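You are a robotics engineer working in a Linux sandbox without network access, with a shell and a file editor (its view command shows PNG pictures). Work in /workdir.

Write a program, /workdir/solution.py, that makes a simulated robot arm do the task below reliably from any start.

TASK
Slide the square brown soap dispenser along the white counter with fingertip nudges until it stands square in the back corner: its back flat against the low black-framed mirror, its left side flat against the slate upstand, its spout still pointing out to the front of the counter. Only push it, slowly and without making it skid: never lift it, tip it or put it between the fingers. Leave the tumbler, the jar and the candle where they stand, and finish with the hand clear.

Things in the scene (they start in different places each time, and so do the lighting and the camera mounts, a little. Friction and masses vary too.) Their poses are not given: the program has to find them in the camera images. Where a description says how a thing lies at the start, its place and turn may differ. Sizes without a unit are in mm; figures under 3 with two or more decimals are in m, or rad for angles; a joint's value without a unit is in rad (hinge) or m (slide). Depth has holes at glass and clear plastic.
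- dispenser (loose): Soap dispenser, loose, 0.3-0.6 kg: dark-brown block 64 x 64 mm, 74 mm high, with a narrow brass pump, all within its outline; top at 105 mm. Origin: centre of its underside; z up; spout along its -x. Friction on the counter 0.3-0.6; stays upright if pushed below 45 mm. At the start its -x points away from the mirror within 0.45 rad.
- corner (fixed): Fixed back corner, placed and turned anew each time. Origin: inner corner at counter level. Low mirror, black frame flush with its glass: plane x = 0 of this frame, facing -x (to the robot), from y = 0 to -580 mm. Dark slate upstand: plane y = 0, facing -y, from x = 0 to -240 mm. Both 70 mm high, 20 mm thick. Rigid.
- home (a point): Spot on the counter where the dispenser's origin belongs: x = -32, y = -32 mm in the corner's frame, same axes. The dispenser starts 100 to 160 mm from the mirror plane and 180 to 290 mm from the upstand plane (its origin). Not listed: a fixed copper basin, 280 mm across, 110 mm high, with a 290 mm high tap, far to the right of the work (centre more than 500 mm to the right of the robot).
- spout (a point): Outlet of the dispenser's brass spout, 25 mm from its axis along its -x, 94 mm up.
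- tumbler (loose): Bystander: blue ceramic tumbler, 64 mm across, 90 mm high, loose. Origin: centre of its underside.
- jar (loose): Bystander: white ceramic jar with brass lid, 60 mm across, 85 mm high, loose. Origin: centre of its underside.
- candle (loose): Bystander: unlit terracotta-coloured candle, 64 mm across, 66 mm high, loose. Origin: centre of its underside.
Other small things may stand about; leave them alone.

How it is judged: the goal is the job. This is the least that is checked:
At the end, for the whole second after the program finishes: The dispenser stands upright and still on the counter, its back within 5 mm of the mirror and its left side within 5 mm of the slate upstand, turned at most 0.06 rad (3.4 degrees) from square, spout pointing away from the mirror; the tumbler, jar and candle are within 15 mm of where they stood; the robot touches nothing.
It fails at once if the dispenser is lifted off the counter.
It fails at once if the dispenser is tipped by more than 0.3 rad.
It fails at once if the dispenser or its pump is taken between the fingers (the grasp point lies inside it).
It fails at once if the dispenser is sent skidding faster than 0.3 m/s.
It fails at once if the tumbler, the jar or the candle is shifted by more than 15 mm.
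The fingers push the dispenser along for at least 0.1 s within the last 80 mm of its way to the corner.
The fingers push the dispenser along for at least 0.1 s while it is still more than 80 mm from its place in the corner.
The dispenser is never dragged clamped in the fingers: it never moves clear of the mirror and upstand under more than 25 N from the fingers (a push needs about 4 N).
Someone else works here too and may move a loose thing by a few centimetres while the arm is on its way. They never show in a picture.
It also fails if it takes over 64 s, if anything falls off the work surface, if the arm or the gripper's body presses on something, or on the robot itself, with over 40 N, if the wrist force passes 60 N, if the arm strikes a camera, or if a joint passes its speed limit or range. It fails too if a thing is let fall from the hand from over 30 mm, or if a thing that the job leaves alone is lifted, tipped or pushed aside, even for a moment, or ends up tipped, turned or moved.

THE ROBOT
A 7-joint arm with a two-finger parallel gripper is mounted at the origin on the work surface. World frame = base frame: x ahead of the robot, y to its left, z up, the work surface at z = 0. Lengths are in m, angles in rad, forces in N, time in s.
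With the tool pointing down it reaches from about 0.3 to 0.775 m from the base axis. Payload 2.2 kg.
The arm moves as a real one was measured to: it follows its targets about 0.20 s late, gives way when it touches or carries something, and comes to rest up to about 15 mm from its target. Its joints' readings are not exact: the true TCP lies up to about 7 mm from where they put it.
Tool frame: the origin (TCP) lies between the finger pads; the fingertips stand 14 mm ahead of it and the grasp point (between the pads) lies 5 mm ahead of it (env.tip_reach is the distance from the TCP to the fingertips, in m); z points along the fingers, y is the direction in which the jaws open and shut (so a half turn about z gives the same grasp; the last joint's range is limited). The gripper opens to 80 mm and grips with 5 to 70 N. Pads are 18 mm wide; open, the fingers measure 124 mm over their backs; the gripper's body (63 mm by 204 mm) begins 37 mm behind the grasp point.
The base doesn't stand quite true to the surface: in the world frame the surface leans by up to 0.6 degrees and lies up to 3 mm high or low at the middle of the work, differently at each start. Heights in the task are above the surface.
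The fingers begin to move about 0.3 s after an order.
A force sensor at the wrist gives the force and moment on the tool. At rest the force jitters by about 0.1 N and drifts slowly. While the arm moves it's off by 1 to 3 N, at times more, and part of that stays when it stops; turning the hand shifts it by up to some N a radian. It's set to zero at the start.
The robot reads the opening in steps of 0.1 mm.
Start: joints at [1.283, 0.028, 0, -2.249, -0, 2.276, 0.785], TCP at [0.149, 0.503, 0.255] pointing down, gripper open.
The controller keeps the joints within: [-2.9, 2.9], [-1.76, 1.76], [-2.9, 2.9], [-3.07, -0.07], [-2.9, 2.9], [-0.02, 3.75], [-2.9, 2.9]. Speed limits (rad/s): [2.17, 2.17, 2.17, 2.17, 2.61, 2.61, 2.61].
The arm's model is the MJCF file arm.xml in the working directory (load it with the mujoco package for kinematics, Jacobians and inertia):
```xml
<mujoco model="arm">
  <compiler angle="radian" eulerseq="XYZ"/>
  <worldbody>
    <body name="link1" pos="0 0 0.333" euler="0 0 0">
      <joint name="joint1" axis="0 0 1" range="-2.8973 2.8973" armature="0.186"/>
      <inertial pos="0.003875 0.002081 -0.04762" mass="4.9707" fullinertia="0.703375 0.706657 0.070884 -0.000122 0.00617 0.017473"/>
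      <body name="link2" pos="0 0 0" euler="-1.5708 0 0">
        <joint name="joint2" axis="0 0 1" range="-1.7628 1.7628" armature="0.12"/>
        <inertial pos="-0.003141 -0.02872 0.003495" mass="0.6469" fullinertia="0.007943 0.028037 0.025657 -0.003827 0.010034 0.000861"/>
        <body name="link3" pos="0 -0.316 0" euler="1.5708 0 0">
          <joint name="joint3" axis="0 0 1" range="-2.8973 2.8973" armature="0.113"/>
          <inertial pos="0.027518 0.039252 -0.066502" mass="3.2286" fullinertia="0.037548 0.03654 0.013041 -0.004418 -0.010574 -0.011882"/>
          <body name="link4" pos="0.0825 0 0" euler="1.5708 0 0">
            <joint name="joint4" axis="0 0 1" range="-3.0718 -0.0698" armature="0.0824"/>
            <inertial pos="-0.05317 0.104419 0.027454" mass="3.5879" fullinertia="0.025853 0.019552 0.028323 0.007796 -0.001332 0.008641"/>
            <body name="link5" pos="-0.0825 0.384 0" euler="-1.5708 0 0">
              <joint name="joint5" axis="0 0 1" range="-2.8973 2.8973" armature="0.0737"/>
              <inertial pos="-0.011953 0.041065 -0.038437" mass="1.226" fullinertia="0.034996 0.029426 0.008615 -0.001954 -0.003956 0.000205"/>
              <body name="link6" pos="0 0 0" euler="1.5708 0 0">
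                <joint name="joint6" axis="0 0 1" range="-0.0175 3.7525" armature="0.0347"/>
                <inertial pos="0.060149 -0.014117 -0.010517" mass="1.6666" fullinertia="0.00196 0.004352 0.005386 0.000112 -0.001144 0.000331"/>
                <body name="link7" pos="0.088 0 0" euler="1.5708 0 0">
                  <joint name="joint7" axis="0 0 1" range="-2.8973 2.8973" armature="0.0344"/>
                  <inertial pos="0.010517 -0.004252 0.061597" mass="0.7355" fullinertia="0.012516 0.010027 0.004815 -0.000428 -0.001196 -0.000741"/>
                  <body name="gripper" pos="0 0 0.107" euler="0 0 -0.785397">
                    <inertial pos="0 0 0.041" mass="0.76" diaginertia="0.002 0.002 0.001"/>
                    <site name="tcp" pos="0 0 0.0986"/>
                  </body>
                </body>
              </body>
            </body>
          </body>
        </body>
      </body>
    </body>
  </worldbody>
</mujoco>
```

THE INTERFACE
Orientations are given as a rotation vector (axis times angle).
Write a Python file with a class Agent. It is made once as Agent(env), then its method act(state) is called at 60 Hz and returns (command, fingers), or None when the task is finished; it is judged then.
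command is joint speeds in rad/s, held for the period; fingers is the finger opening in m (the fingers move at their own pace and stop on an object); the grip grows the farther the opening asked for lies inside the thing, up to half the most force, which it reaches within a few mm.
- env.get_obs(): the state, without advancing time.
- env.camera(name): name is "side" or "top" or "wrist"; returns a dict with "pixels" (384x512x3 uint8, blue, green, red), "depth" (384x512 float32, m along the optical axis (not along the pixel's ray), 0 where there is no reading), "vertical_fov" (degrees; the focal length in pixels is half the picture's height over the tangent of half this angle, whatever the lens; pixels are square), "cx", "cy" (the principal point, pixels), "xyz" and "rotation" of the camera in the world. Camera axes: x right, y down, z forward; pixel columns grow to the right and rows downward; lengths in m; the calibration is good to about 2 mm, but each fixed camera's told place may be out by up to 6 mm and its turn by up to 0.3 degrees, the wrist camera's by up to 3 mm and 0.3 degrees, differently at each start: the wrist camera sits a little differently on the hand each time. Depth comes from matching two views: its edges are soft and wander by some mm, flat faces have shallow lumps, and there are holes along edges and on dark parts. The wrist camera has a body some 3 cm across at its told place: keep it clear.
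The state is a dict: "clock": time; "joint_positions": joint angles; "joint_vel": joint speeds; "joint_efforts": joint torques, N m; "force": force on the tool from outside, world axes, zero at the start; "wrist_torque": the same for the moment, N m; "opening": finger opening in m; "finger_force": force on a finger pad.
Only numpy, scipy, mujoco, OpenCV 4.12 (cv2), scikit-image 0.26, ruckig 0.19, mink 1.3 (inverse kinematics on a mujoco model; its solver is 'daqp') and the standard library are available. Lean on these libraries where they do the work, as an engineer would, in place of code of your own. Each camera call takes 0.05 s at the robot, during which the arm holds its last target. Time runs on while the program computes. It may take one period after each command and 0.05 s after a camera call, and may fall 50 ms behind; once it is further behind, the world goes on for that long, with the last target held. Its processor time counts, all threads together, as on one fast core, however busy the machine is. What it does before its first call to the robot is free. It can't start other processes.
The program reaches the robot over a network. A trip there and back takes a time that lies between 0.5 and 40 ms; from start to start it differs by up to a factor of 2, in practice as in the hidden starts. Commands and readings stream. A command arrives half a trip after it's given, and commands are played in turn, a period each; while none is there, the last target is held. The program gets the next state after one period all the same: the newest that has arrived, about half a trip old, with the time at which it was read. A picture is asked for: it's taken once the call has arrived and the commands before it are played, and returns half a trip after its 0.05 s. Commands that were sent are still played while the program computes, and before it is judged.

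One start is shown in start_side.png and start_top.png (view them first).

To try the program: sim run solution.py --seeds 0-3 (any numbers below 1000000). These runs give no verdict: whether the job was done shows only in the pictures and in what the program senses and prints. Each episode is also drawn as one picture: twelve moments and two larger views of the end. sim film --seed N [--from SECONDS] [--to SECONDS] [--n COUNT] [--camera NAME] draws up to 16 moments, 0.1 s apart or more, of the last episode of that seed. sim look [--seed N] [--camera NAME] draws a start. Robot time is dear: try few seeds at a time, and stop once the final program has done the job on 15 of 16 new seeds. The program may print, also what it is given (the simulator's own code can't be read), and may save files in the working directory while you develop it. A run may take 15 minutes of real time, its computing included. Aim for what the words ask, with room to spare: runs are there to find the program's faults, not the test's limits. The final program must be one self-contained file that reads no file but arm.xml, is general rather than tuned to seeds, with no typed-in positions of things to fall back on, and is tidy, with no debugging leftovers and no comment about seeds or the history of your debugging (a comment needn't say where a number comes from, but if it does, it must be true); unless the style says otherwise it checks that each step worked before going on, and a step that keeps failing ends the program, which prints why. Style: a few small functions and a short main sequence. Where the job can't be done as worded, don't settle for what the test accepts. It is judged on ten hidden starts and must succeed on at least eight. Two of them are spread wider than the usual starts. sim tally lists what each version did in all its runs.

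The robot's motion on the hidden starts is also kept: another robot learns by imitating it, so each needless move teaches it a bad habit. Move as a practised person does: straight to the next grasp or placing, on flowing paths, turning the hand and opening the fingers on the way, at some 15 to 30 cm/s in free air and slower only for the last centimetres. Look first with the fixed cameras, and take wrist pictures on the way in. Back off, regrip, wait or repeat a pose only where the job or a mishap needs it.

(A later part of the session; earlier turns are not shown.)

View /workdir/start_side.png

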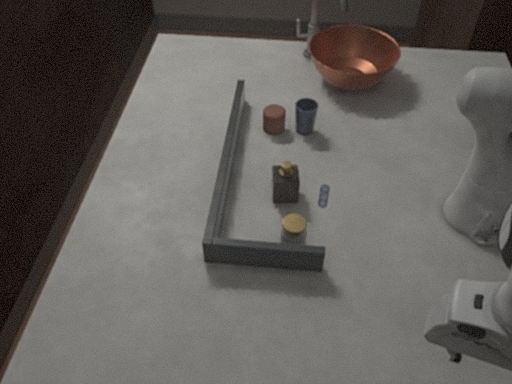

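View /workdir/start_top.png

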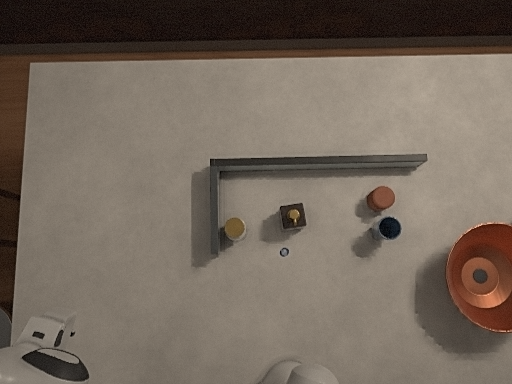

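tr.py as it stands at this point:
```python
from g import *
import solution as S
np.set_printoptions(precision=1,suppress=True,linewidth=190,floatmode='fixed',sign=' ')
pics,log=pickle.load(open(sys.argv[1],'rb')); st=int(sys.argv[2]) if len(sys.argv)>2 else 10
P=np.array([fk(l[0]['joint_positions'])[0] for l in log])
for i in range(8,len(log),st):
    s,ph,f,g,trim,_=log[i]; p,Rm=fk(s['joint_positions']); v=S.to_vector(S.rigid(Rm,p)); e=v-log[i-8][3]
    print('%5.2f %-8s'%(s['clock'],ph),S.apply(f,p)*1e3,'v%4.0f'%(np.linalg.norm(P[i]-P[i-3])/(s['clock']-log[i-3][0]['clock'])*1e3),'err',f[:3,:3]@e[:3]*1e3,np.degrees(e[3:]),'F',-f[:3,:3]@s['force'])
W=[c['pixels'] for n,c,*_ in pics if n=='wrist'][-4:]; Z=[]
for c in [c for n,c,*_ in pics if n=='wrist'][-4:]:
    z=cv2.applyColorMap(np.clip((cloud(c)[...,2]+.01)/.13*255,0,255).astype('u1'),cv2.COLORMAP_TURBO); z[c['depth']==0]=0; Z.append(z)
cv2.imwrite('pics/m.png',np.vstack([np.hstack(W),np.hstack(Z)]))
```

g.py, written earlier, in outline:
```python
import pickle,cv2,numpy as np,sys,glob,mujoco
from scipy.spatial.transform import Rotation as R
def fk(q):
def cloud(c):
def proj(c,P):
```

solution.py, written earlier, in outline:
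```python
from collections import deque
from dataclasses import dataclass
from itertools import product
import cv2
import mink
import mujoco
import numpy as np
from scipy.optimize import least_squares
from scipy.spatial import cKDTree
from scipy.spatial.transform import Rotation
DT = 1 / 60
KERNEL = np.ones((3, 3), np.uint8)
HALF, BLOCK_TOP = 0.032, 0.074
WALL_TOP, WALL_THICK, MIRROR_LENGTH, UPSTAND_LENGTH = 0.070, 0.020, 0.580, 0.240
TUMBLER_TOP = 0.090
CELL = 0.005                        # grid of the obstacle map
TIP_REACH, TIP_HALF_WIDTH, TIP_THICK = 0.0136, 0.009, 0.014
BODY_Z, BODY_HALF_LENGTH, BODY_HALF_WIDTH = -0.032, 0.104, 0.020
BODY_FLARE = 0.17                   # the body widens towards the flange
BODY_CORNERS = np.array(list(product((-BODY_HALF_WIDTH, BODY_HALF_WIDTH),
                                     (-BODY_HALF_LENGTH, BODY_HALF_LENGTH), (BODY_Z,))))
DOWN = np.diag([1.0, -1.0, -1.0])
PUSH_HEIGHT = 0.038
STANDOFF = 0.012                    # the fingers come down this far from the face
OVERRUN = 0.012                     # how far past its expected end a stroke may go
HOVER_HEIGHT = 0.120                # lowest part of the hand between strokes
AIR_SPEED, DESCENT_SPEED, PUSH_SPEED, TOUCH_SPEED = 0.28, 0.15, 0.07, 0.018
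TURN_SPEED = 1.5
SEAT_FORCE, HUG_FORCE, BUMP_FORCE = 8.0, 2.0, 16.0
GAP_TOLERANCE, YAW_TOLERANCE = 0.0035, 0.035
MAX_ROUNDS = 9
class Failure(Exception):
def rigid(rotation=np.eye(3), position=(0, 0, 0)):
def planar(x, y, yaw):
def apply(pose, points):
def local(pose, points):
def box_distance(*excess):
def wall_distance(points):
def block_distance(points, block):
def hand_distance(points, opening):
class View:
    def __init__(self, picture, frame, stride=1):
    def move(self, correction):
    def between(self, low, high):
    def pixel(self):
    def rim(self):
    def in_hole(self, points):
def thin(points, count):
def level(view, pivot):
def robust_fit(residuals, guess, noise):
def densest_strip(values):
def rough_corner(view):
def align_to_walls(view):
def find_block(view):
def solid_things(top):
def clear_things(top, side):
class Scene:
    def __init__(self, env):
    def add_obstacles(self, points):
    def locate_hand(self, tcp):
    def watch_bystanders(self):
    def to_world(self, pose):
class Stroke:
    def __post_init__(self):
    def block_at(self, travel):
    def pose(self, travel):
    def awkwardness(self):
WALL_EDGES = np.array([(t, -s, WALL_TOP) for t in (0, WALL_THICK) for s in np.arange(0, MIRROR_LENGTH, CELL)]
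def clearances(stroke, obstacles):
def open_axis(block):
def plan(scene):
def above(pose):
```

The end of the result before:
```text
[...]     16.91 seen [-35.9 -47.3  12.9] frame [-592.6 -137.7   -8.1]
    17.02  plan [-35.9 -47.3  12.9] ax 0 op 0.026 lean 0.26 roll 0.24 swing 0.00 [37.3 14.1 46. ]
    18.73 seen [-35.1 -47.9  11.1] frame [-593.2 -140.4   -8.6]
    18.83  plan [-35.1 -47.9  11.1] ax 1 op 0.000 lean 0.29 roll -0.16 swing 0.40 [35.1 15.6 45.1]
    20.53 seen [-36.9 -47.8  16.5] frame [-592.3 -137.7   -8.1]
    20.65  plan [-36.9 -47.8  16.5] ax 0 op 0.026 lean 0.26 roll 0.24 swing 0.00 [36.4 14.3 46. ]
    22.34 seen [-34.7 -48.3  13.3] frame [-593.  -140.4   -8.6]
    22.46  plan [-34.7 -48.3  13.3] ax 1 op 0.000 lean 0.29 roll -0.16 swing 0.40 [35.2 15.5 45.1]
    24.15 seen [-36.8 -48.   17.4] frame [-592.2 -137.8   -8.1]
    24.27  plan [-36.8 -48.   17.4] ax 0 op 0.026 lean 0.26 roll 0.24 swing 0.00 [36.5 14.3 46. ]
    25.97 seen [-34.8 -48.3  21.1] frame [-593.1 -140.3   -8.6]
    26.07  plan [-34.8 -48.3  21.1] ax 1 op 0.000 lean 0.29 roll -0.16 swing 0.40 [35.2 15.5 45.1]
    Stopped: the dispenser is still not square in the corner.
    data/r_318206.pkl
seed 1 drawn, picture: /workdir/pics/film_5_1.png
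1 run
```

```bash
cd /workdir; sed -i 's/\[-4:\]/[int(sys.argv[3]) if len(sys.argv)>3 else 0:][:4]/g' tr.py; python tr.py data/r_318206.pkl 10 | head -100
```

View /workdir/pics/m.png

View /workdir/pics/film_5_1.png

```text
 0.32 fly_in   [-371.2  327.3  248.4] v   8 err [ 0.1 -0.1 -0.2] [-0.0  0.0 -0.0] F [ 0.5 -0.7 -0.8]
 0.48 fly_in   [-363.2  318.1  244.8] v 126 err [ 1.2  5.8 -1.7] [-0.1  0.2 -0.1] F [ 0.4 -2.4 -0.7]
 0.65 fly_in   [-341.7  285.2  237.7] v 293 err [ 5.9  9.7 -4.0] [-0.4  0.5  0.0] F [ 0.0 -0.9  1.7]
 0.82 fly_in   [-317.4  238.9  232.1] v 313 err [11.2  5.3 -4.1] [-0.9  0.7  0.0] F [-0.1 -0.5  0.8]
 0.98 fly_in   [-299.5  193.7  227.8] v 283 err [10.0  1.9 -2.9] [-0.9  0.6 -0.1] F [-0.6  0.5  0.1]
 1.15 fly_in   [-283.6  149.9  223.0] v 283 err [ 6.9 -0.2 -2.1] [-0.6  0.4 -0.1] F [ 1.9  0.5  1.7]
 1.32 fly_in   [-266.9  105.6  217.9] v 283 err [ 4.6 -2.7 -1.7] [-0.6  0.2 -0.1] F [ 0.1  0.2 -1.3]
 1.48 fly_in   [-250.8   62.9  213.0] v 272 err [ 1.7 -3.7 -1.1] [-0.6  0.0 -0.1] F [-0.5 -0.5 -0.5]
 1.65 move     [-234.6   26.2  205.3] v 270 err [-1.1 -3.6 -0.3] [-0.5 -0.1 -0.1] F [ 0.9 -2.0  0.2]
 1.88 move     [-219.3  -25.1  196.4] v 175 err [ -4.3 -13.0  -3.5] [-1.3  0.2  0.0] F [ 0.9 -1.1 -1.2]
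 2.05 move     [-211.4  -56.1  190.6] v 221 err [-8.3 -0.8 -1.5] [-0.3  0.3  0.1] F [ 0.4 -1.1 -0.5]
 2.22 move     [-206.2  -98.3  181.4] v 276 err [-7.8  1.7 -0.5] [-0.3  0.3  0.2] F [-0.9 -0.3  1.4]
 2.38 move     [-201.8 -144.2  172.9] v 281 err [-7.2  0.7  1.5] [-0.4 -0.3  0.0] F [ 0.3 -0.4 -0.4]
 2.55 move     [-195.7 -188.9  167.8] v 269 err [-4.9  0.9  6.8] [-0.3 -1.1 -0.2] F [ 0.4 -0.6  0.9]
 2.72 look     [-191.6 -232.9  159.9] v 271 err [-4.7  1.7  9.3] [-0.3 -1.3 -0.3] F [ 0.3  1.2 -0.8]
 2.94 move     [-186.8 -281.8  146.4] v 189 err [-3.1 -9.3  5.6] [-0.6 -1.0 -0.5] F [ 1.4  1.6 -0.3]
 3.17 descend  [-181.6 -290.1  138.9] v  29 err [ 0.8 -3.6  1.3] [ 0.3 -0.3 -0.5] F [ 0.5  0.7  0.6]
 3.34 descend  [-177.0 -285.4  135.8] v  58 err [ 2.3  5.2  0.6] [ 1.7 -0.0  0.1] F [ 1.0 -0.1  0.0]
 3.51 descend  [-174.7 -281.2  123.2] v  97 err [  1.7  13.2   3.4] [ 2.0 -0.1  0.4] F [ 1.1 -0.4 -0.7]
 3.67 descend  [-176.0 -279.5  102.5] v 137 err [  0.4  14.9   7.6] [ 1.4 -0.5  0.4] F [ 1.0 -0.3  0.7]
 3.84 push     [-178.5 -280.7   78.1] v 149 err [-2.1 13.7  8.1] [ 0.6 -0.5  0.7] F [ 0.9 -0.6  0.6]
 4.01 push     [-176.4 -282.6   57.0] v 111 err [-1.8 11.7  4.3] [ 0.7 -0.1  0.6] F [ 1.2 -0.9  1.6]
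 4.17 push     [-168.1 -285.9   47.9] v  71 err [ 1.6  8.2 -1.0] [ 1.0  0.1  0.1] F [ 0.4  0.1  0.4]
 4.34 push     [-159.0 -288.2   47.4] v  46 err [ 4.7  5.7 -1.5] [ 1.4 -0.1 -0.3] F [ 1.2 -0.1  0.0]
 4.51 push     [-152.8 -289.7   47.7] v  38 err [ 3.8  3.7 -1.2] [ 1.2 -0.1 -0.3] F [ 1.4 -0.5  0.7]
 4.67 push     [-145.0 -290.7   48.0] v  53 err [ 1.9  2.0 -0.8] [ 0.9 -0.1 -0.2] F [ 1.4  0.6  1.3]
 4.84 push     [-134.8 -291.8   48.7] v  65 err [ 0.7  0.4 -0.1] [ 0.5 -0.1 -0.2] F [ 1.0 -0.5  0.9]
 5.01 push     [-124.2 -293.8   49.2] v  64 err [-0.4 -2.2  0.3] [ 0.1 -0.1 -0.3] F [ 1.8 -0.3  0.5]
 5.17 push     [-113.6 -295.0   49.1] v  66 err [-1.4 -3.9  0.3] [-0.1 -0.0 -0.4] F [ 1.8  0.3 -0.2]
 5.34 push     [-102.9 -294.0   48.7] v  62 err [-2.2 -3.2 -0.1] [-0.3 -0.0 -0.4] F [ 2.1  0.3 -1.1]
 5.51 push     [ -94.6 -293.8   48.0] v  44 err [-3.3 -3.1 -0.8] [-0.6  0.2  0.1] F [ 1.5 -0.3 -1.2]
 5.67 push     [ -88.7 -294.9   47.5] v  34 err [-3.5 -4.1 -1.3] [-0.6  0.4  0.3] F [ 1.6 -0.1 -1.1]
 5.84 push     [ -83.2 -292.4   47.5] v  41 err [-1.7 -1.7 -1.3] [-0.2  0.3  0.2] F [ 1.2  0.5 -0.5]
 6.01 push     [ -78.4 -288.9   47.3] v  30 err [-0.1  1.9 -1.5] [ 0.1  0.3  0.3] F [ 1.8  0.1 -0.7]
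 6.17 push     [ -75.1 -288.0   47.3] v  18 err [ 0.3  2.8 -1.5] [ 0.1  0.2  0.2] F [ 1.8 -0.1 -0.3]
 6.34 push     [ -72.5 -288.7   47.4] v  16 err [-0.1  2.0 -1.4] [ 0.1  0.2  0.2] F [ 2.0 -0.5  0.5]
 6.51 push     [ -69.9 -289.7   47.5] v  17 err [-0.5  1.0 -1.4] [ 0.1  0.2  0.1] F [ 1.2 -0.0  0.4]
 6.67 withdraw [ -67.4 -290.6   47.5] v  11 err [-0.7  0.2 -1.3] [ 0.0  0.1  0.0] F [ 1.0 -0.1  0.5]
 6.84 withdraw [ -67.6 -291.1   47.3] v   6 err [ 1.4 -0.3 -1.5] [-0.1  0.1  0.2] F [ 0.8 -0.7  0.6]
 7.01 withdraw [ -67.8 -295.2   48.9] v  35 err [ 6.7 -4.5 -0.3] [-0.6 -0.5 -0.3] F [ 0.7  0.0  0.5]
 7.17 withdraw [ -70.5 -297.4   55.4] v  59 err [ 7.7 -6.6 -4.3] [-0.4 -0.6 -0.5] F [ 1.1 -0.6  1.2]
 7.34 withdraw [ -71.7 -297.1   74.1] v 144 err [ 7.0 -6.4 -8.4] [-0.1 -0.3 -0.4] F [ 1.5  0.1  0.5]
 7.51 move     [ -72.1 -296.2  101.9] v 171 err [ 6.6 -5.4 -5.5] [-0.1 -0.2 -0.2] F [ 0.7  0.9 -0.5]
 7.67 move     [ -74.2 -294.4  128.2] v 146 err [ 4.0 -2.8 -1.2] [ 0.2 -0.2 -0.1] F [ 0.9  1.1  0.0]
 7.84 move     [ -74.3 -296.3  146.1] v  71 err [ 1.7  0.4  7.7] [-0.8 -0.6 -0.2] F [ 1.3 -1.1 -2.1]
 8.01 move     [ -78.5 -300.3  144.4] v  54 err [-6.0  4.2  5.8] [-1.6  0.1  0.2] F [ 1.4 -1.2 -0.7]
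 8.18 move     [ -78.8 -309.1  142.0] v  57 err [-9.9  3.3  3.4] [-1.6  0.3  0.4] F [ 0.5  0.0  0.0]
 8.34 move     [ -75.8 -319.0  142.2] v  64 err [-10.4   1.3   3.6] [-1.8  0.3  0.4] F [ 0.4  0.8  0.4]
 8.51 move     [ -72.3 -327.8  142.6] v  52 err [-10.4   0.4   4.0] [-1.8  0.1  0.3] F [-0.2  0.2  0.3]
 8.68 move     [ -68.3 -334.7  142.8] v  47 err [-10.0   1.4   4.2] [-1.1  0.2  0.2] F [ 0.4 -0.1  1.2]
 8.84 look     [ -64.6 -342.0  142.8] v  51 err [-9.8  1.9  4.2] [-1.0  0.2  0.2] F [-0.5  0.9 -0.3]
 9.13 move     [ -64.6 -350.5  140.5] v  25 err [-6.3 -1.5  1.8] [ 1.4  0.1 -0.0] F [-0.1 -0.1 -0.2]
 9.30 descend  [ -63.4 -351.6  138.8] v  14 err [-6.1 -0.3  0.1] [-0.0 -0.1  0.1] F [-0.3 -0.8  0.1]
 9.47 descend  [ -61.1 -353.9  136.4] v  37 err [-6.1  2.9  2.7] [ 0.4 -0.1 -0.2] F [ 0.2 -0.8 -0.5]
 9.63 descend  [ -55.8 -355.1  122.1] v 123 err [-2.1  4.7  7.1] [ 0.7  0.0 -0.7] F [-0.0 -0.1 -0.8]
 9.80 descend  [ -52.9 -357.4   95.7] v 174 err [ 0.8  2.4  5.6] [ 0.0  0.3 -0.5] F [-0.3  0.7 -1.9]
 9.97 push     [ -52.6 -357.9   66.7] v 169 err [ 1.1  1.8  1.0] [-0.7  0.2 -0.1] F [ 0.3 -0.2  1.4]
10.13 push     [ -52.2 -355.3   46.1] v  96 err [ 1.6  2.0 -5.2] [-0.6 -0.1  0.3] F [-0.7  0.4  0.5]
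10.30 push     [ -51.5 -348.7   40.4] v  43 err [ 2.3  3.2 -8.8] [-0.4 -0.4  0.5] F [-1.0  0.6 -0.0]
10.47 push     [ -47.6 -344.0   43.7] v  42 err [ 6.1  1.8 -5.4] [-0.1 -0.4  0.1] F [ 0.0  0.9  0.8]
10.63 push     [ -45.9 -340.5   48.4] v  36 err [ 7.8 -2.3 -0.7] [ 0.1 -0.2 -0.3] F [-0.6  1.3  1.5]
10.80 push     [ -46.7 -332.5   50.9] v  61 err [ 6.9 -4.4  1.7] [ 0.3 -0.1 -0.5] F [ 0.3  0.3  1.1]
10.97 push     [ -47.8 -319.8   51.9] v  84 err [ 5.2 -3.2  2.8] [ 0.3  0.1 -0.5] F [-0.2  0.7 -0.1]
11.13 push     [ -49.4 -305.7   51.8] v  83 err [ 2.8 -0.8  2.7] [ 0.2  0.2 -0.3] F [-0.1  0.5  0.1]
11.30 push     [ -51.1 -293.5   51.7] v  70 err [ 0.5 -0.2  2.6] [ 0.1  0.3 -0.1] F [ 0.2  0.3 -0.5]
11.47 push     [ -52.2 -282.9   51.6] v  63 err [-1.2 -1.3  2.5] [-0.0  0.3 -0.0] F [-0.5  1.5 -0.4]
11.63 push     [ -51.8 -271.9   51.4] v  69 err [-1.7 -2.0  2.3] [-0.1  0.2  0.0] F [ 0.7  1.4 -1.2]
11.80 push     [ -50.7 -259.7   50.9] v  76 err [-1.2 -1.5  1.7] [-0.1  0.1 -0.0] F [-0.3  0.9 -1.3]
11.97 push     [ -49.6 -246.9   49.7] v  77 err [-0.6 -0.4  0.6] [-0.0  0.0  0.0] F [-0.6  2.1 -1.2]
12.13 push     [ -48.6 -234.5   48.7] v  74 err [-0.2  0.3 -0.4] [-0.0 -0.0  0.0] F [-0.1  1.0 -0.7]
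12.30 push     [ -47.5 -222.9   48.5] v  69 err [-0.0  0.3 -0.6] [ 0.0 -0.0  0.0] F [-0.5  1.1 -1.5]
12.47 push     [ -46.8 -211.5   48.5] v  68 err [-0.1  0.1 -0.6] [-0.0 -0.0  0.0] F [ 0.1  0.8 -1.3]
12.63 push     [ -46.2 -199.9   48.5] v  70 err [-0.2 -0.0 -0.6] [-0.0 -0.0  0.0] F [-0.1  1.0 -1.3]
12.80 push     [ -46.0 -188.3   48.5] v  70 err [-0.2 -0.1 -0.7] [-0.0 -0.0  0.1] F [-0.3  1.2 -0.6]
12.97 push     [ -46.1 -176.6   48.5] v  70 err [-0.3 -0.0 -0.7] [-0.0 -0.0  0.1] F [-0.4  0.7 -0.8]
13.13 push     [ -46.2 -164.8   48.4] v  70 err [-0.5  0.0 -0.7] [-0.0 -0.0  0.1] F [-0.5  0.3 -0.9]
13.30 push     [ -46.3 -153.2   48.4] v  69 err [-0.6  0.0 -0.7] [-0.0  0.0  0.1] F [-0.7  0.3 -0.2]
13.47 push     [ -46.4 -141.5   48.4] v  70 err [-0.6  0.0 -0.7] [-0.0  0.0  0.1] F [ 0.1  1.4  0.0]
13.63 push     [ -46.4 -129.8   48.4] v  70 err [-0.6  0.0 -0.7] [-0.0  0.0  0.1] F [-0.3  1.2  0.9]
13.80 push     [ -46.4 -118.2   48.4] v  70 err [-0.6  0.0 -0.7] [-0.0 -0.0  0.1] F [-0.4  1.5  1.1]
13.97 push     [ -46.6 -106.5   48.5] v  70 err [-0.8  0.1 -0.7] [-0.0 -0.0  0.1] F [ 0.0  0.3  0.9]
14.13 push     [-46.9 -95.7  48.6] v  61 err [-1.2  0.3 -0.6] [-0.0 -0.0  0.1] F [-0.2  0.5  0.9]
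14.30 push     [-47.0 -87.9  48.8] v  37 err [-1.2  0.5 -0.3] [-0.0  0.0  0.1] F [-0.2  0.5  0.8]
14.47 push     [-46.9 -84.2  49.0] v  16 err [-1.2 -0.3 -0.2] [-0.0  0.1  0.1] F [ 0.0  0.0  1.2]
14.63 push     [-46.6 -83.2  49.2] v   2 err [-0.8 -2.5  0.0] [-0.1  0.1 -0.0] F [-0.6  1.9  1.8]
14.80 push     [-46.2 -82.5  49.3] v   6 err [-0.5 -4.9  0.2] [-0.2  0.1 -0.1] F [-1.3  2.8  2.8]
14.97 push     [-46.1 -81.7  49.4] v   0 err [-0.3 -7.0  0.2] [-0.4  0.2 -0.1] F [ 0.2  6.1  2.5]
15.13 withdraw [-46.1 -81.4  49.4] v   1 err [-0.4 -9.8  0.2] [-0.5  0.2 -0.1] F [ 0.5  9.1  2.3]
15.30 withdraw [-46.1 -81.3  49.4] v   0 err [ -0.4 -11.5   0.2] [-0.6  0.2 -0.1] F [  1.0  10.4   2.2]
15.47 withdraw [-46.1 -81.4  49.3] v   1 err [-0.4 -8.7  0.2] [-0.6  0.2 -0.1] F [ 0.6  8.8  1.9]
15.63 withdraw [-46.2 -81.5  49.4] v   1 err [-0.4 -3.1 -1.2] [-0.5  0.2 -0.1] F [ 0.1  8.6  2.7]
15.80 withdraw [-47.7 -82.2  52.2] v  38 err [ -1.9  -0.8 -11.5] [ 0.2  0.3  0.5] F [-1.2  8.0  7.5]
15.97 withdraw [-47.2 -85.6  69.7] v 144 err [ -1.5  -4.1 -17.9] [ 0.4  0.4  1.2] F [ 1.9  9.9  4.1]
16.13 look     [-44.4 -78.5 103.8] v 245 err [ 1.3  3.1 -8.7] [ 0.6 -0.2  1.0] F [ 1.3  0.6  1.1]
16.37 move     [-47.1 -58.2 146.8] v 141 err [  1.1  15.5  13.1] [ 0.9 -0.7  0.0] F [-0.1 -0.6 -1.0]
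16.59 move     [-52.1 -59.9 149.6] v  35 err [-3.8 14.5  9.7] [ 0.7 -0.5  0.2] F [ 0.8 -1.5  0.4]
16.76 look     [-47.7 -71.6 145.8] v  99 err [  2.1  12.4   6.3] [-0.3 -0.2 -0.4] F [-0.4 -1.3 -0.6]
16.99 move     [-50.6 -95.1 139.6] v 120 err [ 1.2  4.5  0.9] [ 0.9 -0.4 -1.4] F [ 0.9  0.4 -0.6]
17.23 move     [ -52.7 -106.6  140.7] v  10 err [ 0.2  0.3  2.3] [-0.4 -0.2 -0.2] F [-0.2  0.1  0.4]
17.39 move     [ -53.5 -100.0  141.3] v  51 err [ 1.0  4.6  2.9] [ 0.2 -0.3 -0.2] F [-0.2  1.2  1.2]
```

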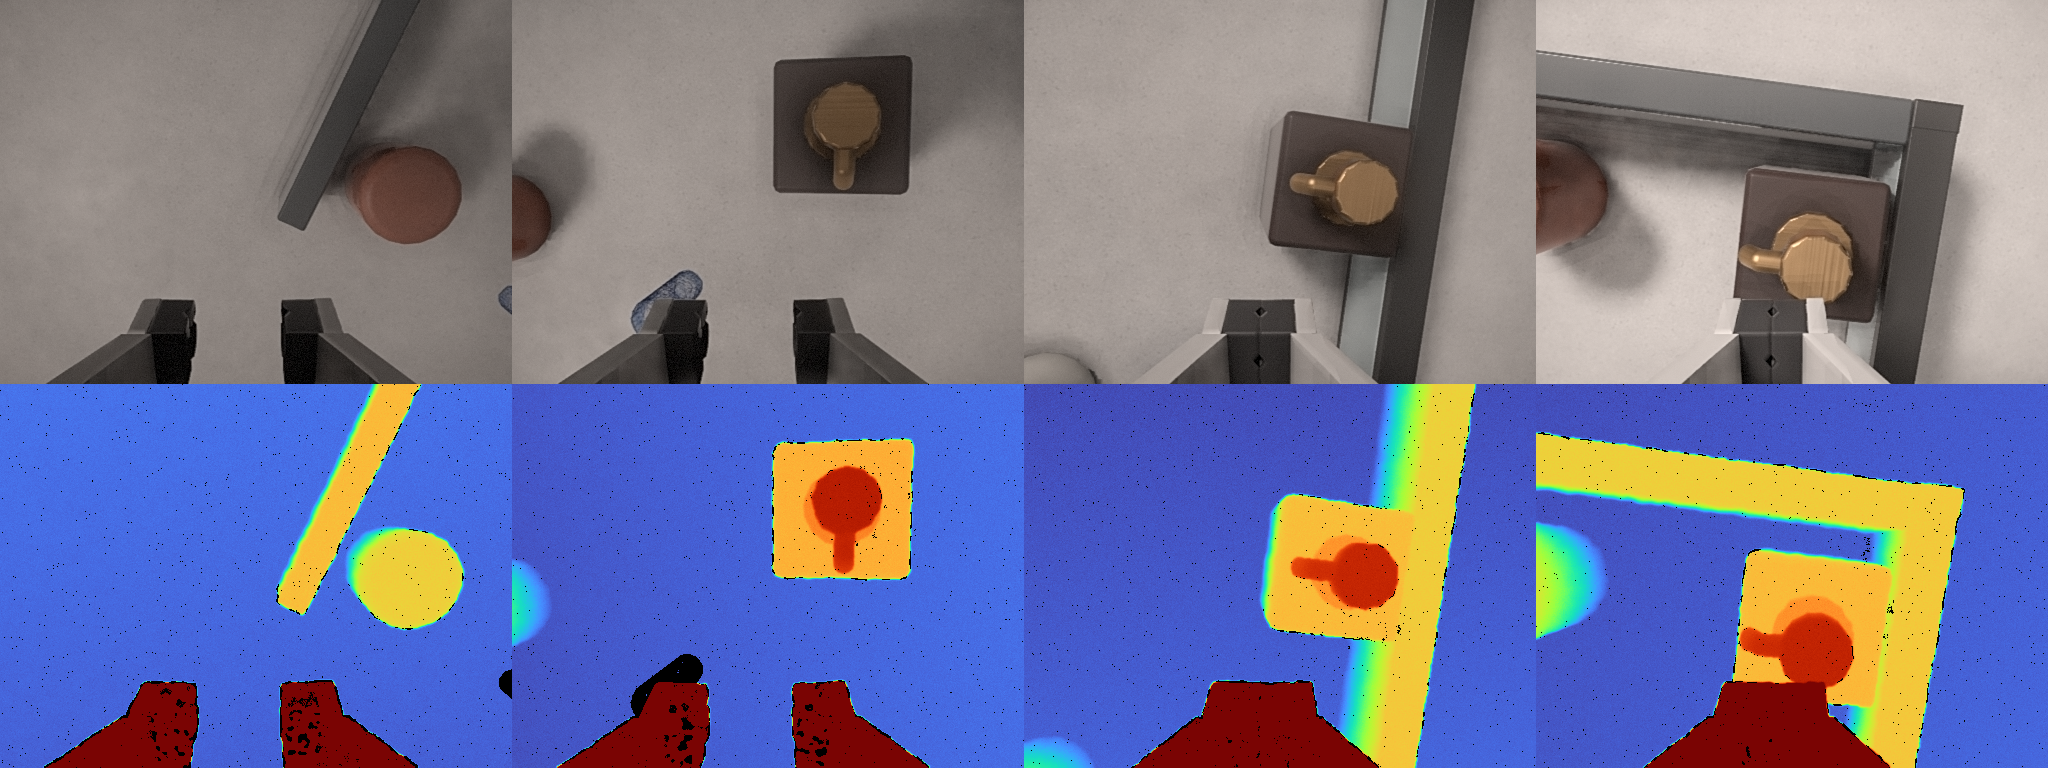

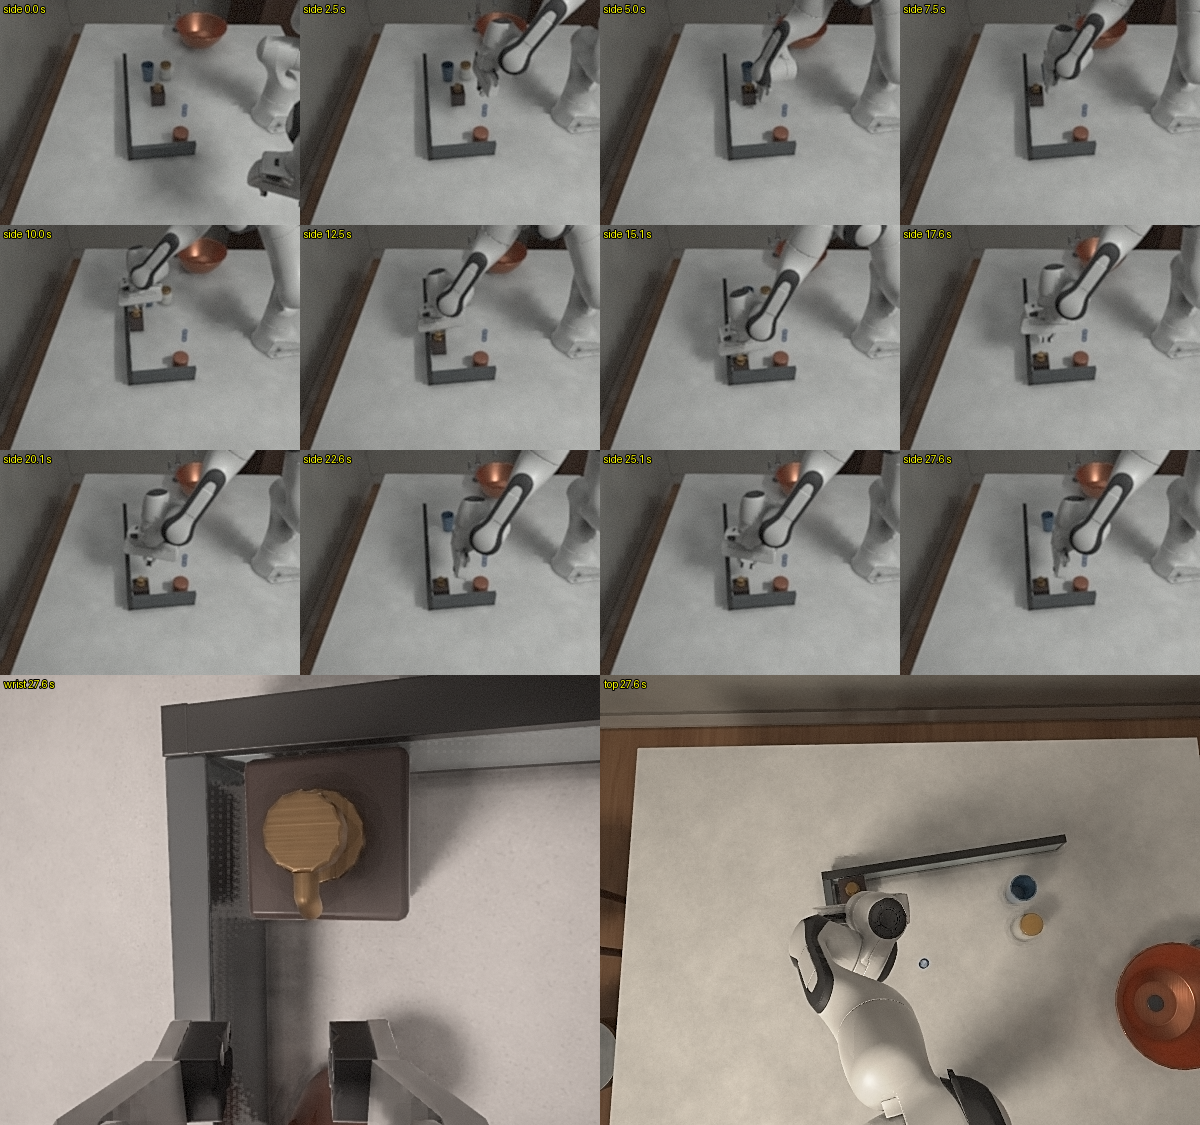

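```bash
cd /workdir; cat > id.py <<'E'
from g import *
import solution as S
from scipy.signal import savgol_filter,lfilter
np.set_printoptions(precision=3,suppress=True,linewidth=170)
pics,log=pickle.load(open('data/r_318206.pkl','rb')); log=log[:-1]
t=np.array([l[0]['clock'] for l in log]);q=np.array([l[0]['joint_positions'] for l in log]);v=np.array([l[0]['joint_vel'] for l in log]);tau=np.array([l[0]['joint_efforts'] for l in log])
w=np.array([l[5] for l in log]);sp=np.diff(np.vstack([q[0],w]),axis=0)*60; fr=np.zeros(7);c=[]
for i,l in enumerate(log):
    fr=np.clip(fr+3*sp[i]/60,-S.Arm.FRICTION,S.Arm.FRICTION); c.append(w[i]+.08*sp[i]+fr+l[4])
c=np.array(c); np.savez('data/id.npz',t=t,q=q,v=v,c=c,w=w)
a=np.gradient(savgol_filter(v,7,2,axis=0),axis=0)*60
G=[];I=[]
for i in range(len(t)):
    d.qpos[:]=q[i];d.qvel[:]=v[i];mujoco.mj_forward(m,d);G.append(d.qfrc_bias.copy());r=np.zeros(7);mujoco.mj_mulM(m,d,r,a[i]);I.append(r)
u=tau-np.array(G);I=np.array(I)
ims=[]
for j in range(7):
    best=[]
    for dl in np.arange(0,9,.5):
      for al in (0,.3,.5,.7,.8):
        cf=lfilter([1-al],[1,-al],c[:,j]-c[0,j])+c[0,j]
        e=np.interp(t-dl/60,t,cf)-q[:,j]
        A=np.c_[e,-v[:,j],np.ones(len(t))]; x=np.linalg.lstsq(A,u[:,j],rcond=None)[0]; best.append((np.std(A@x-u[:,j]).round(3).item(),dl.item(),al,x.round(2).tolist()))
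    print(j,min(best),u[:,j].std())
    im=np.full((400,400,3),255,'u1');cv2.line(im,(0,200),(400,200),0);cv2.line(im,(200,0),(200,400),0)
    for vv,ff in zip(v[:,j],(u-I)[:,j]): cv2.circle(im,(int(200+vv*600),int(200-ff*80)),1,(0,0,255))
    ims.append(im)
cv2.imwrite('pics/m.png',np.vstack([np.hstack(ims[:4]),np.hstack(ims[3:])]))
for i in range(165,300,8): print(round(t[i],2),((q[i]-w[i-8])*1e3).round(),((c[i]-q[i])*1e3).round(),(v[i]*1e3).round())
E
python id.py
```

View /workdir/pics/m.png

```text
0 (0.868, 3.5, 0.8, [98.16, 8.33, 0.16]) 1.52325032489774
1 (0.649, 2.0, 0.5, [54.52, 10.94, -0.3]) 1.4319527896495186
2 (1.262, 4.5, 0.7, [55.46, 5.9, 0.36]) 1.3615538923079997
3 (0.616, 5.0, 0, [32.59, 4.99, 0.71]) 0.9907121971068694
4 (0.216, 4.5, 0.5, [38.19, 4.15, -0.03]) 0.8912829341772357
5 (0.184, 4.5, 0.7, [26.03, 2.34, 0.1]) 0.5399790708087944
6 (0.155, 4.0, 0.7, [15.67, 1.73, 0.04]) 0.42175071713456463
3.12 [-12.  -1.   1.   1.  -2.   8.  -9.] [ 20.  26.  22.  -5. -98.  69.  79.] [ -1. 109.  33.  73.   2.   1.   0.]
3.26 [ -6.   2.   7.   5.  -0.  -2. -19.] [ 38.  62.  16. -16. -86. 127.  79.] [  64.   80.   88.  -29. -491.  287.  322.]
3.39 [  3.  -5.  13.   0.   3. -12. -18.] [  42.  117.   15.   35.  146.  127. -108.] [ 158.  229.   68.  -84. -184.  552.  165.]
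3.52 [ 10. -20.  15. -10.  -7. -14.  -3.] [  34.  153.   26.   82.  344.   84. -281.] [ 171.  390.   99.   82.  922.  392. -757.]
3.66 [ 14. -35.  15. -21. -12.  -8.  14.] [  17.  170.   30.  115.  373.   62. -330.] [  116.   500.   129.   249.  1708.   240. -1330.]
3.79 [ 14. -39.  13. -27.   1.  -8.  12.] [   4.  156.   24.  121.  288.   45. -276.] [   32.   557.   132.   366.  1643.   147. -1449.]
3.92 [ 14. -35.  10. -28.  -2.  -8.  14.] [  -2.  107.   11.   92.  122.   34. -125.] [  -0.  502.   60.  368.  966.   75. -930.]
4.06 [ 15. -17.   5. -17.  -9.  -6.  15.] [ -5.  56.   4.  59. -37.  27.  25.] [  -1.  327.   -0.  260.  160.   62. -178.]
4.19 [14.  3.  4.  0. -0.  0. -2.] [ -8.  34.   4.  40. -61.  22.  58.] [   0.  144.    0.  178. -141.   40.   55.]
4.32 [ 13.   9.   3.  10.   7.   4. -16.] [-10.  27.   3.  31. -77.  18.  87.] [ -13.   52.   -1.   82. -212.   12.  204.]
4.46 [ 10.   9.   3.  10.   7.   3. -18.] [ -9.  28.   2.  32. -97.  17. 114.] [ -24.   43.   -0.   55. -299.    1.  332.]
4.59 [  5.   6.   3.   7.   5.   3. -16.] [  -6.   31.   -1.   37. -113.   17.  133.] [ -20.   50.    0.   64. -398.   -0.  450.]
4.72 [  1.   3.   3.   4.   3.   2. -12.] [  -3.   35.   -7.   42. -121.   15.  141.] [ -16.   62.   -4.   87. -466.   -0.  530.]
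4.86 [-1.  1.  2.  1.  1.  2. -9.] [  -2.   37.  -12.   44. -123.   10.  141.] [  -1.   73.  -29.  103. -489.   -0.  550.]
4.99 [-1.  0. -1.  0.  1.  3. -6.] [  -2.   38.  -11.   47. -124.    1.  140.] [  -0.   83.  -42.  109. -495.    2.  547.]
5.12 [-1.  0. -4. -1.  0.  5. -4.] [  -4.   39.   -9.   50. -123.  -14.  135.] [   0.   87.  -27.  112. -496.    0.  540.]
5.26 [-1. -0. -4. -3.  1.  8. -2.] [ -10.   38.   -7.   52. -113.  -34.  118.] [  -4.   87.  -10.  116. -478.  -12.  512.]
```

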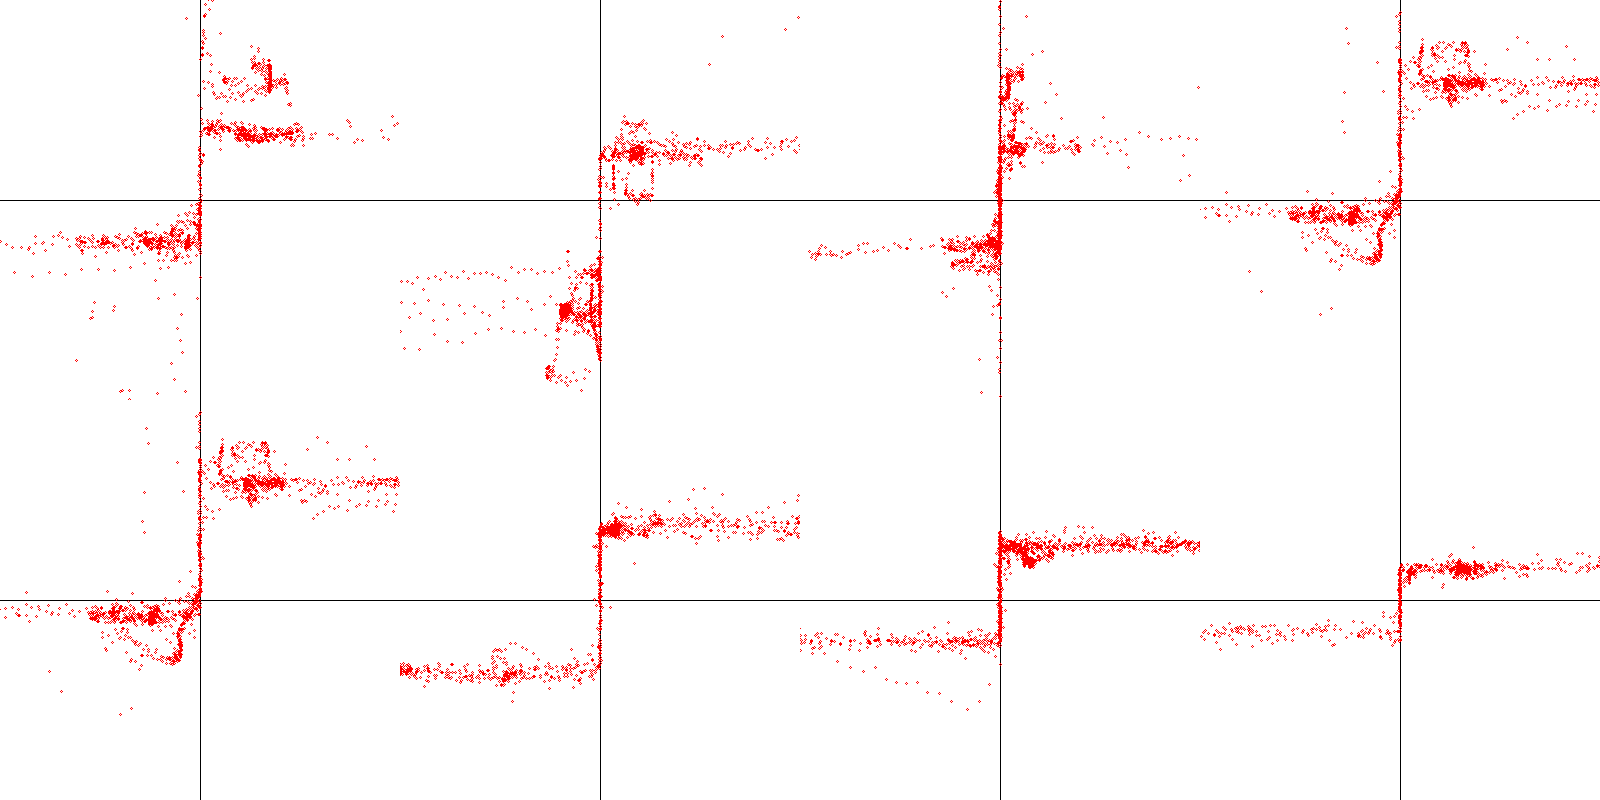

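```bash
cd /workdir; python - <<'E'
exec(open('id.py').read().split('ims=[]')[0])
Js=[]
for i in range(len(t)):
    d.qpos[:]=q[i];mujoco.mj_forward(m,d);J=np.zeros((6,7));mujoco.mj_jacSite(m,d,J[:3],J[3:],0);Js.append(J)
Js=np.array(Js)
def feats(e):
    F=[e*np.eye(7)[j] for j in range(7)]
    for s in(slice(0,3),slice(3,6)): F.append(np.einsum('nki,nkj,nj->ni',Js[:,s],Js[:,s],e))
    return F
res=[]
for dl in np.arange(0,9,.5):
  for al in (0,.3,.5,.6,.7,.8):
    cf=lfilter([1-al],[1,-al],c-c[0],axis=0)+c[0]
    tt=np.r_[t,t[1:]-1/60+1e-4];o=np.argsort(tt);cc=np.vstack([cf,cf[:-1]])[o]
    e=np.array([np.interp(t-dl/60,tt[o],cc[:,j]) for j in range(7)]).T-q
    A=np.array([f.ravel() for f in feats(e)+feats(-v)+[np.ones_like(e)*np.eye(7)[j] for j in range(7)]]).T
    x=np.linalg.lstsq(A,u.ravel(),rcond=None)[0];r=(A@x-u.ravel()).reshape(-1,7);res.append((r.std(),dl,al,x,r.std(0)))
res.sort(key=lambda r:r[0])
for r in res[:3]: print(r[:3],'\n',r[3][:9],'\n',r[3][9:18],'\n',r[3][18:],r[4])
free=np.array([l[1] not in('push','withdraw') for l in log])
for j in range(7):
    p=np.median((u-I)[free&(v[:,j]>.02),j]);n=np.median((u-I)[free&(v[:,j]<-.02),j]);print(j,round((p-n)/2,2),round((p+n)/2,2))
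print(q[150:600:25])
E
```

```text
(np.float64(0.1867681051472576), np.float64(4.5), 0.5) 
 [ 50.324  40.708  35.075  24.885  34.353  30.657  10.48  341.537  12.148] 
 [ 6.552  8.663  4.673  5.962  3.546  3.377  1.346 27.331  1.537] 
 [ 0.018  0.216  0.018  0.177 -0.054 -0.02   0.034] [0.23  0.127 0.253 0.197 0.159 0.201 0.08 ]
(np.float64(0.18705686956005257), np.float64(5.0), 0.3) 
 [ 49.792  40.588  34.898  24.786  34.047  30.661  10.37  341.003  12.043] 
 [ 6.563  8.684  4.821  5.976  3.557  3.431  1.342 27.749  1.54 ] 
 [ 0.021  0.213  0.02   0.178 -0.051 -0.02   0.034] [0.239 0.125 0.249 0.196 0.158 0.201 0.082]
(np.float64(0.18927062273833103), np.float64(5.5), 0) 
 [ 50.483  41.011  35.535  24.928  34.275  30.815  10.608 340.857  12.093] 
 [ 6.64   8.762  4.992  5.987  3.56   3.433  1.366 27.312  1.531] 
 [ 0.018  0.215  0.021  0.179 -0.051 -0.021  0.033] [0.245 0.127 0.249 0.199 0.159 0.201 0.084]
0 0.71 0.12
1 0.99 -0.4
2 0.66 0.02
3 0.83 0.63
4 0.94 0.03
5 0.61 0.08
6 0.46 0.0
[[-0.013 -0.127 -0.059 -2.799  0.618  2.843 -0.054]
 [-0.104  0.002 -0.05  -2.712  0.645  2.874 -0.162]
 [-0.044  0.146 -0.011 -2.685  0.92   3.04  -0.376]
 [-0.038  0.338  0.017 -2.548  1.317  3.081 -0.739]
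 [-0.043  0.372  0.017 -2.506  1.226  3.088 -0.654]
 [-0.048  0.398  0.011 -2.469  1.036  3.088 -0.439]
 [-0.049  0.433  0.001 -2.422  0.835  3.081 -0.222]
 [-0.063  0.456  0.002 -2.384  0.718  3.058 -0.115]
 [-0.069  0.468  0.014 -2.366  0.65   3.058 -0.053]
 [-0.087  0.478  0.022 -2.352  0.588  3.058  0.   ]
 [-0.107  0.476  0.034 -2.356  0.583  3.076  0.006]
 [-0.12   0.345  0.012 -2.41   0.397  2.991  0.156]
 [-0.144  0.198  0.009 -2.427  0.361  2.842 -0.031]
 [-0.22   0.232  0.025 -2.35   0.435  2.689 -0.74 ]
 [-0.271  0.29   0.019 -2.226  0.416  2.515 -1.377]
 [-0.295  0.356  0.013 -2.116  0.37   2.394 -1.742]
 [-0.286  0.432  0.013 -2.051  0.274  2.381 -1.534]
 [-0.277  0.581  0.012 -2.015  0.302  2.48  -1.546]]
```

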